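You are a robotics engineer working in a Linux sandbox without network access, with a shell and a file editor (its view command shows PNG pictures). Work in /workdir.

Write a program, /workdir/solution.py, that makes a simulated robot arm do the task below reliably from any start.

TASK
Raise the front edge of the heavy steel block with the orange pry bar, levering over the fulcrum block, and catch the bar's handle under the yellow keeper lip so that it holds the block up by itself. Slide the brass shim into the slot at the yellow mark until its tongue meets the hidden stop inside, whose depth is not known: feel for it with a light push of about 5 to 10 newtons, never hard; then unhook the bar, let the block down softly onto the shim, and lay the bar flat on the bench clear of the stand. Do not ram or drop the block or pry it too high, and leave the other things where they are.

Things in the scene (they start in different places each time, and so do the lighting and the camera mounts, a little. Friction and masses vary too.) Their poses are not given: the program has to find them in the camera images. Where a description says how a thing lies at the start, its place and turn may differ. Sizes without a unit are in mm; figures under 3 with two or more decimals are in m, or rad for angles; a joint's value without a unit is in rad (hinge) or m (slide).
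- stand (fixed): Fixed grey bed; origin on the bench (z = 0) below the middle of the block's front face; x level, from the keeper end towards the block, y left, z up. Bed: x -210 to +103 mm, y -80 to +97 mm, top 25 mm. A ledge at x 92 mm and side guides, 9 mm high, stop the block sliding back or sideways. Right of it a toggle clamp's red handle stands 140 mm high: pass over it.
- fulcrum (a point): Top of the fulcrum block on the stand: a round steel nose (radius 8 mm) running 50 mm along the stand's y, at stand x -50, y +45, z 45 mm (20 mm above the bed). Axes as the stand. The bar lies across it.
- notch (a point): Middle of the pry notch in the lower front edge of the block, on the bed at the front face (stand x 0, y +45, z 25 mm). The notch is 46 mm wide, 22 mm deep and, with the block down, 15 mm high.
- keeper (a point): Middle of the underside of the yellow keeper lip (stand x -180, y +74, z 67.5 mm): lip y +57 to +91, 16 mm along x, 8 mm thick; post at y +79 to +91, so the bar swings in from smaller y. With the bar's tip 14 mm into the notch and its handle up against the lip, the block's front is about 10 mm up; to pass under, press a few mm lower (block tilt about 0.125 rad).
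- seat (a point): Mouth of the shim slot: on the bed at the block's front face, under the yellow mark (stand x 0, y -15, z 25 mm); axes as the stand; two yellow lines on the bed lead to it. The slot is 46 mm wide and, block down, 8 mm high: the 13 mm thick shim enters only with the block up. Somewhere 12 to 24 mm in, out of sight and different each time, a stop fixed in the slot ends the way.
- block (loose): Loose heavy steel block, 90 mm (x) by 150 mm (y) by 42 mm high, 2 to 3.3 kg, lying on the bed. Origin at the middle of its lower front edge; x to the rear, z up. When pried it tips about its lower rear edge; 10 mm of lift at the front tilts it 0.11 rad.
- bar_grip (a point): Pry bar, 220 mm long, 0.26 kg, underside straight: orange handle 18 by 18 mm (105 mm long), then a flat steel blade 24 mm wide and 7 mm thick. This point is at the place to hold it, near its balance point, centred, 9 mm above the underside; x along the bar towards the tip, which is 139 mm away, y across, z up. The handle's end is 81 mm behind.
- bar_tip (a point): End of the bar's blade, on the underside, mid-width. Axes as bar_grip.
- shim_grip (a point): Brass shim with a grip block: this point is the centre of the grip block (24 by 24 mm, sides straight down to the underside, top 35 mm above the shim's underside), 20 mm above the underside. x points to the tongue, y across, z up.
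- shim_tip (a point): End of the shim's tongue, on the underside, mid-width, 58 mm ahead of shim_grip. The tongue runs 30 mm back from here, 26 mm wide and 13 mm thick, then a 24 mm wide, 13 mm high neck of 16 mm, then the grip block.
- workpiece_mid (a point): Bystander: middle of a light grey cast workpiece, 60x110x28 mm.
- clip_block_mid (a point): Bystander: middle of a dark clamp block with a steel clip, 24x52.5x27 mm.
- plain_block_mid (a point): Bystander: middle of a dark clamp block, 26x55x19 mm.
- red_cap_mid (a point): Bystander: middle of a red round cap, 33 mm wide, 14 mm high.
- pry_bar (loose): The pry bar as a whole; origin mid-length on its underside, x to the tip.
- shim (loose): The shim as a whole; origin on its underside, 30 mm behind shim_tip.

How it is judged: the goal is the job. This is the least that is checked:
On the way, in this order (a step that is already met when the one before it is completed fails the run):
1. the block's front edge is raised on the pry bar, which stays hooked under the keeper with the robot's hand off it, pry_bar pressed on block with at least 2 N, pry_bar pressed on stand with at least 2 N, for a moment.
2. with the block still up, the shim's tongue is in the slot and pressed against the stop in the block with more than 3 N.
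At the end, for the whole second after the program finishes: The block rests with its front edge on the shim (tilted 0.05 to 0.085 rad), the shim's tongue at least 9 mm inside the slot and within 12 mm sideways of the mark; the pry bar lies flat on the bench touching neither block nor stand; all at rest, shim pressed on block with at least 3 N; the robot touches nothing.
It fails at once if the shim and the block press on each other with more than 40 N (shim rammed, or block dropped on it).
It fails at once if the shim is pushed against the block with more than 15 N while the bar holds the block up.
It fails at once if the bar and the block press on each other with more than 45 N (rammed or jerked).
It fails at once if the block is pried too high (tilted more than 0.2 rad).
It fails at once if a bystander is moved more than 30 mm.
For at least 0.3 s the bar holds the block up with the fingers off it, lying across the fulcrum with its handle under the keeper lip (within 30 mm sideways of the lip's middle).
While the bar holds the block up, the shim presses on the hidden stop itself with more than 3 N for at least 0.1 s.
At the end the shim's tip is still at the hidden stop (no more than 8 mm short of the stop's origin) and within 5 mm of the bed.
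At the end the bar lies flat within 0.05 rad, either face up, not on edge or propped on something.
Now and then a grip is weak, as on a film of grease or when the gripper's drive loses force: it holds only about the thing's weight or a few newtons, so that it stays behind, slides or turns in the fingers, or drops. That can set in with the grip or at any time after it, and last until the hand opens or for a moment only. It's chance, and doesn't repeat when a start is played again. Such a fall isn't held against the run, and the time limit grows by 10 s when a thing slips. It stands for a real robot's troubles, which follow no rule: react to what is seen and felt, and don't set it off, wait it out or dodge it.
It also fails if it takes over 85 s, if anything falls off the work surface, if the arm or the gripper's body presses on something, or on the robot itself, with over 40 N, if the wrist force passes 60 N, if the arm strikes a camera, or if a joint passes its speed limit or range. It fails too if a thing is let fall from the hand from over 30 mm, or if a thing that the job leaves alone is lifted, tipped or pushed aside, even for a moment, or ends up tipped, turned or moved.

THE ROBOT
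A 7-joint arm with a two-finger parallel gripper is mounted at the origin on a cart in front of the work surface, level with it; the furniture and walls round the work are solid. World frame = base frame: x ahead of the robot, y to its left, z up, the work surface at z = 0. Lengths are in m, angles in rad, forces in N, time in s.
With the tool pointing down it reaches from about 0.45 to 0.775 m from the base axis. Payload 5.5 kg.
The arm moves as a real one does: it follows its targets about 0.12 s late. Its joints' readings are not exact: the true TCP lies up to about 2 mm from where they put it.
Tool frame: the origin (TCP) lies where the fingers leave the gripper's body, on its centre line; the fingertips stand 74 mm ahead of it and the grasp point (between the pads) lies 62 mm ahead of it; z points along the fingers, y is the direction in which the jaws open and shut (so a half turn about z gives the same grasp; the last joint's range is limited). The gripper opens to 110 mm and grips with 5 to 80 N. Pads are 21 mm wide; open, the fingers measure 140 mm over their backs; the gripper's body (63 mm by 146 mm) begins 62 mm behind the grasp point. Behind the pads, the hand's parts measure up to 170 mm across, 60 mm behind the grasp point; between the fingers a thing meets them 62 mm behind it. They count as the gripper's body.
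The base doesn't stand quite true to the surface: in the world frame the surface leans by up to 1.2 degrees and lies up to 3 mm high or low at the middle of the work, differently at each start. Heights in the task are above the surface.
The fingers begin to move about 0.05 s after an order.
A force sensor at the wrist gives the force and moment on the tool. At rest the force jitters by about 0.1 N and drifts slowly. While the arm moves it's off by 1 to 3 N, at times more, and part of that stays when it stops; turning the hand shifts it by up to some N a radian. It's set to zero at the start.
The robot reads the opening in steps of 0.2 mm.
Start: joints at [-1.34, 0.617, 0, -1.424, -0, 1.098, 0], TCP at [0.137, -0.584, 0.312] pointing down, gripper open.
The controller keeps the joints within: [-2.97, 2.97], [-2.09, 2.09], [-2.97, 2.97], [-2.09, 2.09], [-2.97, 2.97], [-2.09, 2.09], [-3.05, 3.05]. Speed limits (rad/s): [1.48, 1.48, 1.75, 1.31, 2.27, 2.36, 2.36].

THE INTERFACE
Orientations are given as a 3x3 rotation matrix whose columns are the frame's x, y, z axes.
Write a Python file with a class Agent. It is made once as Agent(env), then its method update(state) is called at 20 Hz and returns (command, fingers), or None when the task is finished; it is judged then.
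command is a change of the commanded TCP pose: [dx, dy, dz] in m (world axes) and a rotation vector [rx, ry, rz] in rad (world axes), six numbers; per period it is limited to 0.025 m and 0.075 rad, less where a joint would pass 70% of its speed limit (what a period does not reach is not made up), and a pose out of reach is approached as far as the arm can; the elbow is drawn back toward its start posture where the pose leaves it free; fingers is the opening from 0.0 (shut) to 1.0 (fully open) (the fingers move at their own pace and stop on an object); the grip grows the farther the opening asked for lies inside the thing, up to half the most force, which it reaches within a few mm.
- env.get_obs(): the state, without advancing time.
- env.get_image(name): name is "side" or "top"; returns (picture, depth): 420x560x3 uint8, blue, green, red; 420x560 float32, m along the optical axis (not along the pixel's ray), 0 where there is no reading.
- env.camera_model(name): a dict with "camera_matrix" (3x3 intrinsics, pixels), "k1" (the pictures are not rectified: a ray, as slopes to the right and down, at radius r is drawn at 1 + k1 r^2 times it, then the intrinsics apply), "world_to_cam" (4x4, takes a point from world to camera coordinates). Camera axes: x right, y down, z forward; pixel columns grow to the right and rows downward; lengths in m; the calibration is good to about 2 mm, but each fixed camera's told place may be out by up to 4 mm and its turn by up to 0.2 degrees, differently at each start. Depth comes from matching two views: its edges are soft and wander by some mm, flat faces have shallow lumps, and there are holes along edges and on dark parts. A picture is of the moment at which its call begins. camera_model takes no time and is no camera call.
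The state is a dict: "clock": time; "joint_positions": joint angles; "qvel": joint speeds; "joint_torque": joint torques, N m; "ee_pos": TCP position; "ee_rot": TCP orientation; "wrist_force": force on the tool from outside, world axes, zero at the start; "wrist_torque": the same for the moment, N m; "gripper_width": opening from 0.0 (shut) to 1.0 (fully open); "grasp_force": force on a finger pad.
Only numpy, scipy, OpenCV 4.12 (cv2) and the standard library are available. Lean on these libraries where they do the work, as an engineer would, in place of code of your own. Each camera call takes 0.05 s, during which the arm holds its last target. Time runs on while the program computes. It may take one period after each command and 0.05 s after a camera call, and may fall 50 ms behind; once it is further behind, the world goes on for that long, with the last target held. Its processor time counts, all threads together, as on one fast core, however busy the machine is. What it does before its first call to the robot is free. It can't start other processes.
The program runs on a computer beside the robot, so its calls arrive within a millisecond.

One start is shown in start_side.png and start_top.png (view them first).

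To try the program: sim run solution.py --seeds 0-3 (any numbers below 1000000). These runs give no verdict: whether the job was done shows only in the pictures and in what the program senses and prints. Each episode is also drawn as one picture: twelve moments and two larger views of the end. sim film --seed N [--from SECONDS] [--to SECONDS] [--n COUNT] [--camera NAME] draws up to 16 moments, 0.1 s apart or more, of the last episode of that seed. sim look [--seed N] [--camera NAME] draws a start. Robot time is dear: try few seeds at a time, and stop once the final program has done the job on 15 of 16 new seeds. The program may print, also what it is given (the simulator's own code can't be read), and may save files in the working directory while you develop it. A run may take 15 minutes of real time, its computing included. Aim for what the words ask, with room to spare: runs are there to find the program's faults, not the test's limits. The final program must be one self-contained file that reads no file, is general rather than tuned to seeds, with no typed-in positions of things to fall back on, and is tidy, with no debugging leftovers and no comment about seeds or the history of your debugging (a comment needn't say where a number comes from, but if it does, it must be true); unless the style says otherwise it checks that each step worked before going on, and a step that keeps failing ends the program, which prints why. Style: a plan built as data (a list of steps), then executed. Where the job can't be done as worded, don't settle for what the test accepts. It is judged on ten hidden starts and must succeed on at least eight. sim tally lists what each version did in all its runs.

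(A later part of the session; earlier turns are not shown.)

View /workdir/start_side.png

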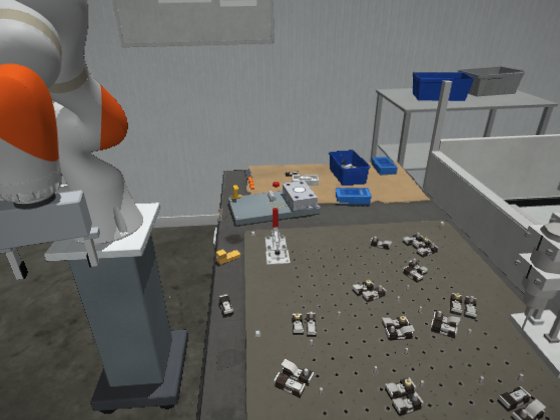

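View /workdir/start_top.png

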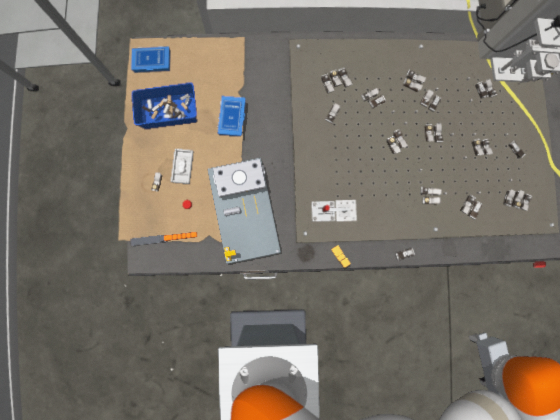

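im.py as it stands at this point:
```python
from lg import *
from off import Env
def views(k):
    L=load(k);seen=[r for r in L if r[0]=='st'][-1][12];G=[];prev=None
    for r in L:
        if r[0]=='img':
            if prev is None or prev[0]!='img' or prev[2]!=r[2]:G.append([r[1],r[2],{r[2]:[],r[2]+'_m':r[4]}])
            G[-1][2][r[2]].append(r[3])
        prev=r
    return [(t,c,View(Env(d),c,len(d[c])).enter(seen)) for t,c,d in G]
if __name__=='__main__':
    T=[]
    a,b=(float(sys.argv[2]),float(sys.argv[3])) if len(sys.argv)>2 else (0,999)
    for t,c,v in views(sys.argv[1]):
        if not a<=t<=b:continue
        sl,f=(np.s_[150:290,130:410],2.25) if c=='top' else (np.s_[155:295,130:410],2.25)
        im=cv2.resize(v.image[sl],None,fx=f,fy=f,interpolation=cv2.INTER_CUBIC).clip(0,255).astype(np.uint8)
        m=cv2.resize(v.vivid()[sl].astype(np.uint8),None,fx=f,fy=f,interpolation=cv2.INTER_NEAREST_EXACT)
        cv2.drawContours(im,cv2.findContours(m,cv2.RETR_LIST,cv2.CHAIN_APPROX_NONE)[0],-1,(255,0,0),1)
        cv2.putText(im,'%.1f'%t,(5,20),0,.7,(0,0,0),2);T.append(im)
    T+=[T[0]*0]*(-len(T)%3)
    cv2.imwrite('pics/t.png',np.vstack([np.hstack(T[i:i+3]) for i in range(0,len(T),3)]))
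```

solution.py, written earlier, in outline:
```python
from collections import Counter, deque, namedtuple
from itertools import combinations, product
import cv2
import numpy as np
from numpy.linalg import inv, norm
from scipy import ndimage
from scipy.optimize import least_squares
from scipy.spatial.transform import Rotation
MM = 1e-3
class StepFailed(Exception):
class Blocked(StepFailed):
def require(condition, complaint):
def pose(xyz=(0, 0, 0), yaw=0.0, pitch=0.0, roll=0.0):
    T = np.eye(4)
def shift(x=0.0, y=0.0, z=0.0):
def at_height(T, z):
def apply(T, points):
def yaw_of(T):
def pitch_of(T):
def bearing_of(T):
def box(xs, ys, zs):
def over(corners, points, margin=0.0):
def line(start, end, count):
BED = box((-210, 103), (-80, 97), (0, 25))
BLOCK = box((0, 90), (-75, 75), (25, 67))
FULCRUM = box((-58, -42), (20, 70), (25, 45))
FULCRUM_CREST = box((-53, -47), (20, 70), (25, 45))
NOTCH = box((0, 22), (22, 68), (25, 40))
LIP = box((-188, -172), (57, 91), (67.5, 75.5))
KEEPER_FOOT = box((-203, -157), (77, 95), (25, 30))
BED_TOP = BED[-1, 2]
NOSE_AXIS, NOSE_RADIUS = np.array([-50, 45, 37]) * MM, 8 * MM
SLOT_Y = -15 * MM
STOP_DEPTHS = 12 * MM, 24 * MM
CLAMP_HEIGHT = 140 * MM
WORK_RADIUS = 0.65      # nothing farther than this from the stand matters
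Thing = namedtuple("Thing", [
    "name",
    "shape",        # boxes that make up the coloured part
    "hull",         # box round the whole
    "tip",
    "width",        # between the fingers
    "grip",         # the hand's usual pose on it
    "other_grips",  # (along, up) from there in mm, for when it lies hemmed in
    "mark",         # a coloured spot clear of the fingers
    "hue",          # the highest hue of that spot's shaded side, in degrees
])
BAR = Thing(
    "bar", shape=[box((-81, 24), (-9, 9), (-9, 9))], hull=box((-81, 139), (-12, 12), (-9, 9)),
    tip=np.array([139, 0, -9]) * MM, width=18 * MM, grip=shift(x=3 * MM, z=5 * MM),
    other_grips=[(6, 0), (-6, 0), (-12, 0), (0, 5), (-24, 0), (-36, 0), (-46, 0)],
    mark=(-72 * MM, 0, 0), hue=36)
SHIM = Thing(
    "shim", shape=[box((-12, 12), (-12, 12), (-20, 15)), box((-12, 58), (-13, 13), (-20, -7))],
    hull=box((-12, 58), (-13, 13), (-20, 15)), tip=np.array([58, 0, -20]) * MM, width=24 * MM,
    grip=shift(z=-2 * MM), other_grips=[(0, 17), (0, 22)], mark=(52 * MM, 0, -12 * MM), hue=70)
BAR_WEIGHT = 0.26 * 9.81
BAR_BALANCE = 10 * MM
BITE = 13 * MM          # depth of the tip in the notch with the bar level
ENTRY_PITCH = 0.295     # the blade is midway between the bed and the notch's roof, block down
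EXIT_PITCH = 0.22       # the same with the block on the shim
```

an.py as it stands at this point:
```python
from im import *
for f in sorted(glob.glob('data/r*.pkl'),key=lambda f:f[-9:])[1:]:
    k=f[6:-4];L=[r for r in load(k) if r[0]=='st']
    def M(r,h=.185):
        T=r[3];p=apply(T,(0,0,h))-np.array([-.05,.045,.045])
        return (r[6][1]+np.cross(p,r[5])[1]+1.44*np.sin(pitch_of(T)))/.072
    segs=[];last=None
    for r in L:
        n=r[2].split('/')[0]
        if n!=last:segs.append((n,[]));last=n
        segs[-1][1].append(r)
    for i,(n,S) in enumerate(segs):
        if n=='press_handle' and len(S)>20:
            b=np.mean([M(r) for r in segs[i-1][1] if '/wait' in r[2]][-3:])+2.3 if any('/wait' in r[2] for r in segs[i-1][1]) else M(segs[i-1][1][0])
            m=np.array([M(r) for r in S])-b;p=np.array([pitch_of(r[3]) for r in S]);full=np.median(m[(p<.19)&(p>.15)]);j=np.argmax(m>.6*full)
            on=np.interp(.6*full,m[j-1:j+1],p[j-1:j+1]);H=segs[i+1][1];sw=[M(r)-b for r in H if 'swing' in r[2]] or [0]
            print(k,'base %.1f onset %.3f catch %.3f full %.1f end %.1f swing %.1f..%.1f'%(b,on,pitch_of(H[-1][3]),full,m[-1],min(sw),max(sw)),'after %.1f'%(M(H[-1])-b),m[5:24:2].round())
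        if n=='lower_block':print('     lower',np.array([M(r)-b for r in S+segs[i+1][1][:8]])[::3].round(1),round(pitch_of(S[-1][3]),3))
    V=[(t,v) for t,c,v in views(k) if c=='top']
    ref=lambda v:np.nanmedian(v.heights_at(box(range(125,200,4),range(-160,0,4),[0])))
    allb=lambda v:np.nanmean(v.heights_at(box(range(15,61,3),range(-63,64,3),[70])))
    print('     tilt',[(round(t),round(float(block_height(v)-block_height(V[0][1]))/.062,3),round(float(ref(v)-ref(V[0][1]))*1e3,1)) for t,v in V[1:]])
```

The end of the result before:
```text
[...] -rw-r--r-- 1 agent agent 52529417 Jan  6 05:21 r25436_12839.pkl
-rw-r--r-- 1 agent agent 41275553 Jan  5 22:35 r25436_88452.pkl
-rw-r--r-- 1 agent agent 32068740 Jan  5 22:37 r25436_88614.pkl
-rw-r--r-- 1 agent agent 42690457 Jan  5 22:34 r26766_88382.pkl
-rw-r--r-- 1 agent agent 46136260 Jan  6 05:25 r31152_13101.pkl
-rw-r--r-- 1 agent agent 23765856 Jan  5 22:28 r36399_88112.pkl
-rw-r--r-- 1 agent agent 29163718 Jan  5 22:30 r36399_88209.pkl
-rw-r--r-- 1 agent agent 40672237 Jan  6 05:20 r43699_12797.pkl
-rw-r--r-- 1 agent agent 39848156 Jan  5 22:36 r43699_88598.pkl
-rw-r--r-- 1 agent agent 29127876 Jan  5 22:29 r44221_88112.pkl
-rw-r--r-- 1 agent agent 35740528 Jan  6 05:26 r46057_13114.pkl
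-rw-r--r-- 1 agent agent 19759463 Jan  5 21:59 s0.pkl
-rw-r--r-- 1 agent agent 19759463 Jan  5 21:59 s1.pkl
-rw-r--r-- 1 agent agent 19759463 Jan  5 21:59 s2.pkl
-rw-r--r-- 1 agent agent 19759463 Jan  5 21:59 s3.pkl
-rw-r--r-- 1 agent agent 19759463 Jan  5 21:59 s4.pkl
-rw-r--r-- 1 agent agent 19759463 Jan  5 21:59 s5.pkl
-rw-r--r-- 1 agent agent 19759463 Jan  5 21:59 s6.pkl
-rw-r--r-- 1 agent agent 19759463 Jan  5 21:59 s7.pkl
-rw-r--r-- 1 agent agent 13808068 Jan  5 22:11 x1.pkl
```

```bash
cd /workdir && cat lg.py off.py; sed -n 810,826p solution.py; cat > v8.py <<'E'
import sys,glob,pickle,os
from im import *
import solution
if not os.path.exists('data/tops.pk'):
    out=[]
    for f in sorted(glob.glob('data/r*.pkl')):
        k=f[6:-4]
        try: V=views(k)
        except Exception as e: print(k,'skip',repr(e));continue
        n=0
        for t,c,v in V:
            if c=='top':
                if t<5 and n: continue
                n+=1;out.append((k,t,v))
    for i in range(8):
        e=Env(i);j=Job(e,Arm(e.d['st']));next(j.survey());e=Env(i)
        out.append(('s%d'%i,0,View(e,'top',6).enter(j.seen_stand)))
    pickle.dump(out,open('data/tops.pk','wb'))
for k,t,v in pickle.load(open('data/tops.pk','rb')):
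    if t<1:h0=block_height(v)
    B=find_blobs(v);print(k,'%4.1f'%t,end=' ')
    for b in B:
        th=BAR if b.length>HANDLE_OR_SHIM else SHIM
        corners=np.vstack(th.shape);origin=shift(-(corners[:,0].min()+corners[:,0].max())/2,0,-5*MM)
        print('[%d %s]'%(b.length*1e3,'/'.join('%.2f'%fit_outline(v,th,b.pose@pose(yaw=y)@origin,b)[0] for y in (0,np.pi))),end=' ')
    for f,th in((lambda:find_bar(v,B,block_height(v)-h0>.002),BAR),(lambda:find_shim(v,B),SHIM)):
        try:T=f();print((apply(T,th.tip)*1e3).round(1),round(yaw_of(T),3),end=' ')
        except StepFailed as e:print('!!',e,end=' ')
    print()
E
python3 v8.py
```

```text
import pickle,sys,glob,numpy as np
from solution import *
def load(k):
    f=open(glob.glob(f'data/r*{k}*.pkl')[-1],'rb');L=[]
    while 1:
        try:L.append(pickle.load(f))
        except Exception:return L
if __name__=='__main__':
    a,b,n=float(sys.argv[2]),float(sys.argv[3]),int(sys.argv[4])
    for r in [r for r in load(sys.argv[1]) if r[0]=='st' and a<=r[1]<=b][::n]:
        T=r[3];print('%.2f %s %.1f %.1f %.1f y%.3f p%.3f F %.1f %.1f %.1f M %.2f %.2f %.2f w%.1f g%.0f L%.1f'%(r[1],'/'.join(x[:7] for x in r[2].split('/')[:-1]),*(T[:3,3]*1e3),yaw_of(T),pitch_of(T),*r[5],*r[6],r[7]*1e3,r[8],r[5][2]-r[9]))
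import pickle
class Env:
    def __init__(s,i): s.d=pickle.load(open(f'data/s{i}.pkl','rb')) if not isinstance(i,dict) else i;s.n=0
    def get_image(s,c): s.n+=1;return s.d[c][s.n%len(s.d[c])]
    def camera_model(s,c): return s.d[c+'_m']

    def feel_block(self):
        """Touch the block's face with the tip, which shows how far along the bar it is held."""
        yield from self.arm.move(shift(z=11 * MM) @ self.arm.aim())
        yield from self.arm.touch(AHEAD, 26 * MM, 0.009)
        self.overshoot = apply(self.carried(), BAR.hull)[:, 0].max()
        self.grip = shift(x=self.overshoot) @ self.grip
        yield from self.arm.move(shift(x=-5 * MM) @ self.arm.aim())

    def feel_keeper(self):
        """Touch the lip's end with the handle, which completes the stand's place."""
        yield from self.arm.move(lever(0, 0.05, bite=-5 * MM, lift=14 * MM) @ self.grip)
        yield from self.arm.touch(LEFT, 24 * MM, 0.009)
        left = BAR.width / 2 - apply(inv(self.carried()), (LIP[-1, 0], *LIP[0, 1:]))[1]
        # The camera's error displaced the stand, and also the grip along the bar as it then lay;
        # the touch on the block measured the difference of the two. The estimate is damped,
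        # since that touch says little if the bar lay along the stand.
04022_13063  0.1 [106 0.29/0.29] [66 0.59/0.48] [-153.5  385.     0. ] 1.748 [-160.9 -352.     0. ] -0.469 
04022_13063 26.8 [103 0.35/0.35] [12.8 41.2 42.9] -0.125 !! the shim is not to be seen 
04022_13063 57.8 [47 0.61/0.61] [105 0.29/0.29] [-152.4  385.4    0. ] 1.732 [ 22.1 -15.2  25. ] 0.053 
04442_88643  0.1 [107 0.28/0.28] [67 0.28/0.36] [-200.7  370.7    0. ] 1.866 [-200.4 -311.3    0. ] -0.141 
04442_88643 28.4 [101 0.61/0.61] [35 1.22/1.31] [12.7 39.6 42.9] -0.143 !! the shim is not to be seen 
04442_88643 51.3 [47 0.61/0.65] [102 0.53/0.53] [20.4 44.5 37.6] 0.032 [ 23. -17.  25.] -0.011 
04442_88643 59.8 [47 0.61/0.65] [104 0.57/0.57] [-11.7  40.7  50. ] -0.0 [ 23. -17.  25.] -0.011 
04442_88643 71.5 [47 0.61/0.65] [107 0.29/0.29] [-198.7  371.4    0. ] 1.852 [ 23. -17.  25.] -0.011 
04467_13040  0.1 [70 0.35/0.41] [108 0.27/0.27] [-44.  389.2   0. ] 1.001 [-225.  -199.7    0. ] -0.206 
04467_13040 26.1 [106 0.41/0.41] [15.  43.5 42.8] -0.117 !! the shim is not to be seen 
04467_13040 56.0 [47 1.29/1.29] [107 0.27/0.27] [-42.7 389.3   0. ] 0.995 !! the shim is not to be seen 
04467_13040 57.0 [48 1.29/1.29] [107 0.27/0.27] [-42.7 389.3   0. ] 0.995 !! the shim is not to be seen 
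04467_13040 57.8 [48 1.29/1.29] [107 0.27/0.27] [-42.7 389.3   0. ] 0.995 !! the shim is not to be seen 
04467_13040 58.9 [47 1.29/1.29] [107 0.27/0.27] [-42.7 389.3   0. ] 0.995 !! the shim is not to be seen 
04467_13040 59.5 [48 1.29/1.29] [107 0.27/0.27] [-42.7 389.3   0. ] 0.995 !! the shim is not to be seen 
04467_13040 60.6 [47 1.29/1.29] [106 0.27/0.27] [-42.7 389.3   0. ] 0.995 !! the shim is not to be seen 
04849_87582  0.1 [68 0.59/0.56] [108 0.30/0.30] [-93.1 362.8   0. ] 1.076 [-152.9 -362.8    0. ] -0.135 
04849_87582 27.4 [103 0.38/0.38] [13.5 41.5 42.9] -0.132 !! the shim is not to be seen 
04849_87582 35.1 [103 0.39/0.39] [68 0.54/0.59] [13.5 41.5 42.9] -0.132 [-152.4 -363.6    0. ] -0.101 
04849_87582 43.6 [103 0.38/0.38] [69 0.59/0.53] [13.5 41.5 42.9] -0.132 [-151.6 -364.1    0. ] -0.051 
04849_87582 76.0 [44 0.32/0.32] [108 0.29/0.29] [-90.4 361.5   0. ] 1.063 [ 24.3 -16.2  25. ] 0.004 
04849_87582 77.6 [44 0.32/0.32] [108 0.29/0.29] [-90.2 361.4   0. ] 1.061 [ 24.3 -16.2  25. ] 0.004 
04849_87582 78.8 [44 0.32/0.32] [108 0.28/0.28] [-90.4 361.5   0. ] 1.063 [ 24.3 -16.2  25. ] 0.004 
04849_87582 80.4 [44 0.32/0.32] [108 0.29/0.29] [-90.7 361.7   0. ] 1.065 [ 24.3 -16.2  25. ] 0.004 
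04849_87582 81.6 [44 0.32/0.32] [108 0.28/0.28] [-90.5 361.6   0. ] 1.064 [ 24.3 -16.2  25. ] 0.004 
07814_13040  0.1 [69 0.35/0.39] [108 0.30/0.30] [-192.1  351.8    0. ] 1.458 [-201.4 -190.9   -0. ] -0.533 
07814_13040 26.8 [104 0.55/0.55] [13.9 40.1 42.9] -0.139 !! the shim is not to be seen 
07814_13040 47.5 [45 1.32/1.32] [104 0.55/0.55] [13.9 40.1 42.9] -0.139 !! the shim is not to be seen 
07814_13040 48.5 [45 1.32/1.32] [104 0.55/0.55] [13.9 40.1 42.9] -0.139 !! the shim is not to be seen 
07814_13040 49.5 [45 1.32/1.32] [104 0.55/0.55] [13.9 40.1 42.9] -0.139 !! the shim is not to be seen 
10991_13040  0.1 [106 0.46/0.46] [72 0.91/0.91] [-197.   375.1    0. ] 1.981 !! the shim is not to be seen 
12488_88210  0.1 [72 0.37/0.35] [107 0.28/0.28] [-99.2 406.2   0. ] 1.018 [-226.1 -176.7   -0. ] 0.068 
12488_88210 18.4 [107 0.38/0.38] [72 0.38/0.37] [-11.7  43.2  50.4] 0.236 [-226.1 -176.7    0. ] 0.072 
12488_88210 38.1 [107 0.53/0.53] [13.8 43.2 42.9] -0.125 !! the shim is not to be seen 
12488_88210 57.7 [50 0.53/0.53] [107 0.54/0.54] [14.  42.8 42.9] -0.129 [ 22.6 -16.7  25. ] -0.001 
12488_88210 64.1 [50 0.53/0.53] [107 0.54/0.54] [13.8 43.  42.9] -0.127 [ 22.6 -16.7  25. ] -0.001 
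12488_88210 70.5 [50 0.53/0.53] [107 0.54/0.54] [13.8 43.  42.9] -0.127 [ 22.6 -16.7  25. ] -0.001 
12494_13095  0.1 [72 0.37/0.35] [106 0.28/0.28] [-150.3  370.7    0. ] 1.564 [-155.8 -293.3    0. ] 0.122 
12494_13095 26.2 [107 0.55/0.55] [13.4 39.7 42.9] -0.151 !! the shim is not to be seen 
12494_13095 55.4 [54 0.55/0.58] [106 0.30/0.30] [-148.8  370.9    0. ] 1.558 [ 16.7 -14.6  25. ] 0.027 
13242_88112  0.1 [109 0.31/0.31] [70 0.44/0.40] [-203.3  374.2    0. ] 1.797 [-184.7 -247.7    0. ] -0.069 
13242_88112 27.1 [105 0.58/0.58] [14.7 41.6 42.9] -0.127 !! the shim is not to be seen 
13242_88112 35.6 [65 0.56/0.52] [105 0.58/0.58] [14.7 41.6 42.9] -0.127 [-39.7 -17.7  25. ] -0.032 
13242_88112 64.5 [49 0.60/0.60] [109 0.30/0.30] [-198.7  375.     0. ] 1.778 [ 22.1 -18.3  25. ] -0.025 
13532_87534  0.1 [107 0.33/0.33] [72 0.51/0.51] [-58.7 362.7  -0. ] 1.406 [-178.3 -228.8    0. ] 0.306 
13532_87534 34.5 [105 0.34/0.34] [11.5 45.3 29.7] 0.044 !! the shim is not to be seen 
13532_87534 42.1 [105 0.36/0.36] [10.9 43.6 29.9] 0.032 !! the shim is not to be seen 
14007_88112  0.1 [105 0.30/0.30] [72 0.35/0.34] [-99.2 336.6   0. ] 1.239 [-187.2 -208.     0. ] 0.297 
14007_88112 26.4 [102 0.46/0.46] [13.4 40.9 42.9] -0.123 !! the shim is not to be seen 
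14007_88112 27.7 [102 0.46/0.46] [13.4 40.9 42.9] -0.123 !! the shim is not to be seen 
14007_88209  0.1 [105 0.30/0.30] [72 0.35/0.34] [-99.2 336.6   0. ] 1.239 [-187.2 -208.     0. ] 0.297 
14007_88209 26.9 [102 0.46/0.46] [13.3 40.8 42.9] -0.124 !! the shim is not to be seen 
14007_88209 55.1 [57 0.32/0.32] [106 0.29/0.29] [-102.8  339.9    0. ] 1.237 [ 11.9 -22.3  25. ] -0.075 
15229_88210  0.1 [105 0.27/0.27] [74 0.56/0.51] [-30.1 362.2   0. ] 1.356 [-238.2 -353.     0. ] -0.089 
15229_88210 27.7 [106 0.46/0.46] [45 1.24/1.14] [14.2 40.  42.9] -0.138 !! the shim is not to be seen 
15229_88210 56.6 [56 0.30/0.30] [108 0.32/0.32] [-28.7 363.1   0. ] 1.349 [ 16.8 -16.4  25. ] 0.012 
18344_13040  0.1 [104 0.28/0.28] [74 0.40/0.32] [-100.4  366.6    0. ] 1.46 [-191.6 -252.6    0. ] 0.448 
18344_13040 27.0 [106 0.57/0.57] [14.  41.6 42.9] -0.127 !! the shim is not to be seen 
18344_13040 58.3 [46 1.20/1.20] [104 0.24/0.24] [-102.9  367.1    0. ] 1.472 !! the shim is not to be seen 
18344_13040 59.3 [46 1.21/1.20] [104 0.25/0.25] [-102.5  367.     0. ] 1.47 !! the shim is not to be seen 
18344_13040 59.9 [46 1.21/1.20] [104 0.24/0.24] [-102.9  367.1    0. ] 1.472 !! the shim is not to be seen 
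18344_13040 60.9 [46 1.21/1.20] [104 0.24/0.24] [-102.9  367.1    0. ] 1.472 !! the shim is not to be seen 
18344_13040 61.5 [46 1.21/1.20] [104 0.24/0.24] [-102.9  367.1    0. ] 1.472 !! the shim is not to be seen 
18344_13040 62.5 [46 1.21/1.20] [104 0.24/0.24] [-102.9  367.1    0. ] 1.472 !! the shim is not to be seen 
25436_12839  0.1 [107 0.28/0.28] [71 0.46/0.47] [-136.1  375.5    0. ] 1.46 [-134.5 -320.5    0. ] 0.319 
25436_12839 28.6 [105 0.50/0.50] [54 1.22/1.23] [13.3 40.3 42.9] -0.137 !! the shim is not to be seen 
25436_12839 36.1 [105 0.50/0.50] [69 0.32/0.32] [13.3 40.3 42.9] -0.137 [-123.1 -103.5   -0. ] -0.132 
25436_12839 62.6 [103 0.33/0.33] [-102.9  271.9    0.3] 1.401 !! the shim is not to be seen 
25436_12839 71.8 [50 0.47/0.48] [107 0.27/0.27] [-139.6  375.5   -0. ] 1.466 [ 17.9 -18.8  25. ] -0.038 
25436_88452  0.1 [107 0.28/0.28] [72 0.46/0.46] [-136.2  375.5    0. ] 1.46 [-134.2 -320.5   -0. ] 0.316 
25436_88452 26.5 [103 0.53/0.53] [21.  41.8 27.3] -0.006 !! the shim is not to be seen 
25436_88452 37.8 [102 0.35/0.35] [11.6 43.3 29.7] 0.033 !! the shim is not to be seen 
25436_88452 49.2 [105 0.56/0.56] [54 1.22/1.24] [13.8 43.2 42.9] -0.115 !! the shim is not to be seen 
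25436_88452 66.2 [50 0.48/0.48] [105 0.56/0.56] [13.8 43.2 42.9] -0.115 [ 17.9 -18.8  25. ] -0.037 
25436_88614  0.1 [107 0.28/0.28] [71 0.46/0.47] [-136.1  375.5    0. ] 1.46 [-134.5 -320.5    0. ] 0.319 
25436_88614 28.6 [105 0.50/0.50] [54 1.22/1.23] [13.3 40.3 42.9] -0.137 !! the shim is not to be seen 
25436_88614 36.1 [105 0.50/0.50] [69 0.32/0.32] [13.3 40.3 42.9] -0.137 [-123.1 -103.5   -0. ] -0.132 
26766_88382  0.1 [105 0.29/0.29] [72 0.40/0.39] [-170.9  394.4    0. ] 1.607 [-194.  -203.7    0. ] 0.428 
26766_88382 14.0 [103 0.42/0.42] [69 0.47/0.54] [-91.6 219.4   0.6] 1.237 [-193.8 -203.8    0. ] 0.432 
26766_88382 36.6 [103 0.42/0.42] [12.6 38.2 42.9] -0.149 !! the shim is not to be seen 
26766_88382 45.5 [64 0.65/0.55] [103 0.40/0.40] [12.5 37.8 42.9] -0.151 [-46.8 -22.7  25. ] -0.099 
26766_88382 73.8 [52 0.53/0.53] [105 0.28/0.28] [-171.3  394.4    0. ] 1.599 [ 16.6 -14.7  25. ] 0.041 
31152_13101  0.1 [108 0.34/0.34] [42 1.28/1.38] [-78.  363.4   0. ] 1.354 !! the shim is not to be seen 
36399_88112  0.1 [73 0.51/0.45] [108 0.27/0.27] [-185.3  388.3    0. ] 1.604 [-184.1 -311.4    0. ] 0.015 
36399_88112 26.7 [104 0.53/0.53] [45 1.10/1.17] [12.6 45.  42.9] -0.112 !! the shim is not to be seen 
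36399_88112 27.8 [104 0.53/0.53] [36 1.16/1.16] [12.6 45.  42.9] -0.112 !! the shim is not to be seen 
36399_88209  0.1 [73 0.51/0.45] [108 0.27/0.27] [-185.3  388.3    0. ] 1.604 [-184.1 -311.4    0. ] 0.015 
36399_88209 27.2 [104 0.53/0.53] [45 1.10/1.17] [12.6 45.  42.9] -0.112 !! the shim is not to be seen 
36399_88209 56.7 [53 0.38/0.38] [108 0.28/0.28] [-184.7  388.2    0. ] 1.603 [ 16.6 -17.2  25. ] -0.029 
43699_12797  0.1 [72 0.46/0.50] [105 0.29/0.29] [-148.3  379.9    0. ] 1.403 [-164.  -348.2    0. ] -0.049 
43699_12797 13.5 [99 0.67/0.67] [-55.3 175.2  25. ] 1.367 !! the shim is not to be seen 
43699_12797 37.3 [100 0.56/0.56] [ 9.4 46.6 30.2] 0.057 !! the shim is not to be seen 
43699_12797 50.6 [102 0.56/0.56] [13.9 37.5 42.9] -0.146 !! the shim is not to be seen 
43699_88598  0.1 [72 0.46/0.50] [105 0.29/0.29] [-148.3  379.9    0. ] 1.403 [-164.  -348.2    0. ] -0.049 
43699_88598 13.5 [101 0.65/0.65] [-64.1 174.7  25. ] 1.415 !! the shim is not to be seen 
43699_88598 14.6 [101 0.65/0.65] [-64.1 174.7  25. ] 1.415 !! the shim is not to be seen 
43699_88598 15.6 [100 0.66/0.66] [-64.1 174.7  25. ] 1.415 !! the shim is not to be seen 
43699_88598 16.6 [100 0.66/0.66] [-64.1 174.7  25. ] 1.415 !! the shim is not to be seen 
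44221_88112  0.1 [105 0.32/0.32] [71 0.38/0.40] [-100.3  376.6    0. ] 1.444 [-184.1 -182.4    0. ] 0.208 
44221_88112 26.5 [106 0.62/0.62] [13.5 41.3 42.9] -0.129 !! the shim is not to be seen 
44221_88112 55.1 [51 0.67/0.67] [105 0.31/0.31] [-102.7  377.3    0. ] 1.448 [ 18.4 -15.6  25. ] 0.014 
46057_13114  0.1 [69 0.45/0.42] [108 0.32/0.32] [-204.8  411.9    0. ] 1.524 [-168.6 -332.4    0. ] -0.493 
46057_13114 26.9 [104 0.47/0.47] [13.8 41.4 42.9] -0.136 !! the shim is not to be seen 
46057_13114 56.2 [50 0.42/0.42] [105 0.28/0.28] [-203.4  410.3    0. ] 1.519 [ 16.9 -18.1  25. ] -0.028 
s0  0.0 [68 0.59/0.60] [107 0.29/0.29] [-143.5  369.9   -0. ] 1.44 [-141.1 -358.1    0. ] -0.26 
s1  0.0 [67 0.31/0.40] [107 0.30/0.30] [-117.1  355.9    0. ] 1.394 [-225.3 -217.5    0. ] -0.289 
s2  0.0 [68 0.59/0.56] [108 0.30/0.30] [-93.1 362.9   0. ] 1.076 [-152.9 -362.8    0. ] -0.135 
s3  0.0 [107 0.33/0.33] [72 0.51/0.51] [-58.7 362.7   0. ] 1.406 [-178.3 -228.9    0. ] 0.307 
s4  0.0 [109 0.31/0.31] [70 0.44/0.40] [-203.4  374.2    0. ] 1.797 [-184.8 -247.7    0. ] -0.069 
s5  0.0 [105 0.30/0.30] [72 0.34/0.33] [-99.2 336.6   0. ] 1.239 [-187.2 -208.1    0. ] 0.297 
s6  0.0 [105 0.32/0.32] [72 0.40/0.40] [-100.3  376.6    0. ] 1.444 [-184.3 -182.5    0. ] 0.207 
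s7  0.0 [73 0.50/0.45] [108 0.27/0.27] [-185.2  388.3    0. ] 1.603 [-184.1 -311.2    0. ] 0.018
```

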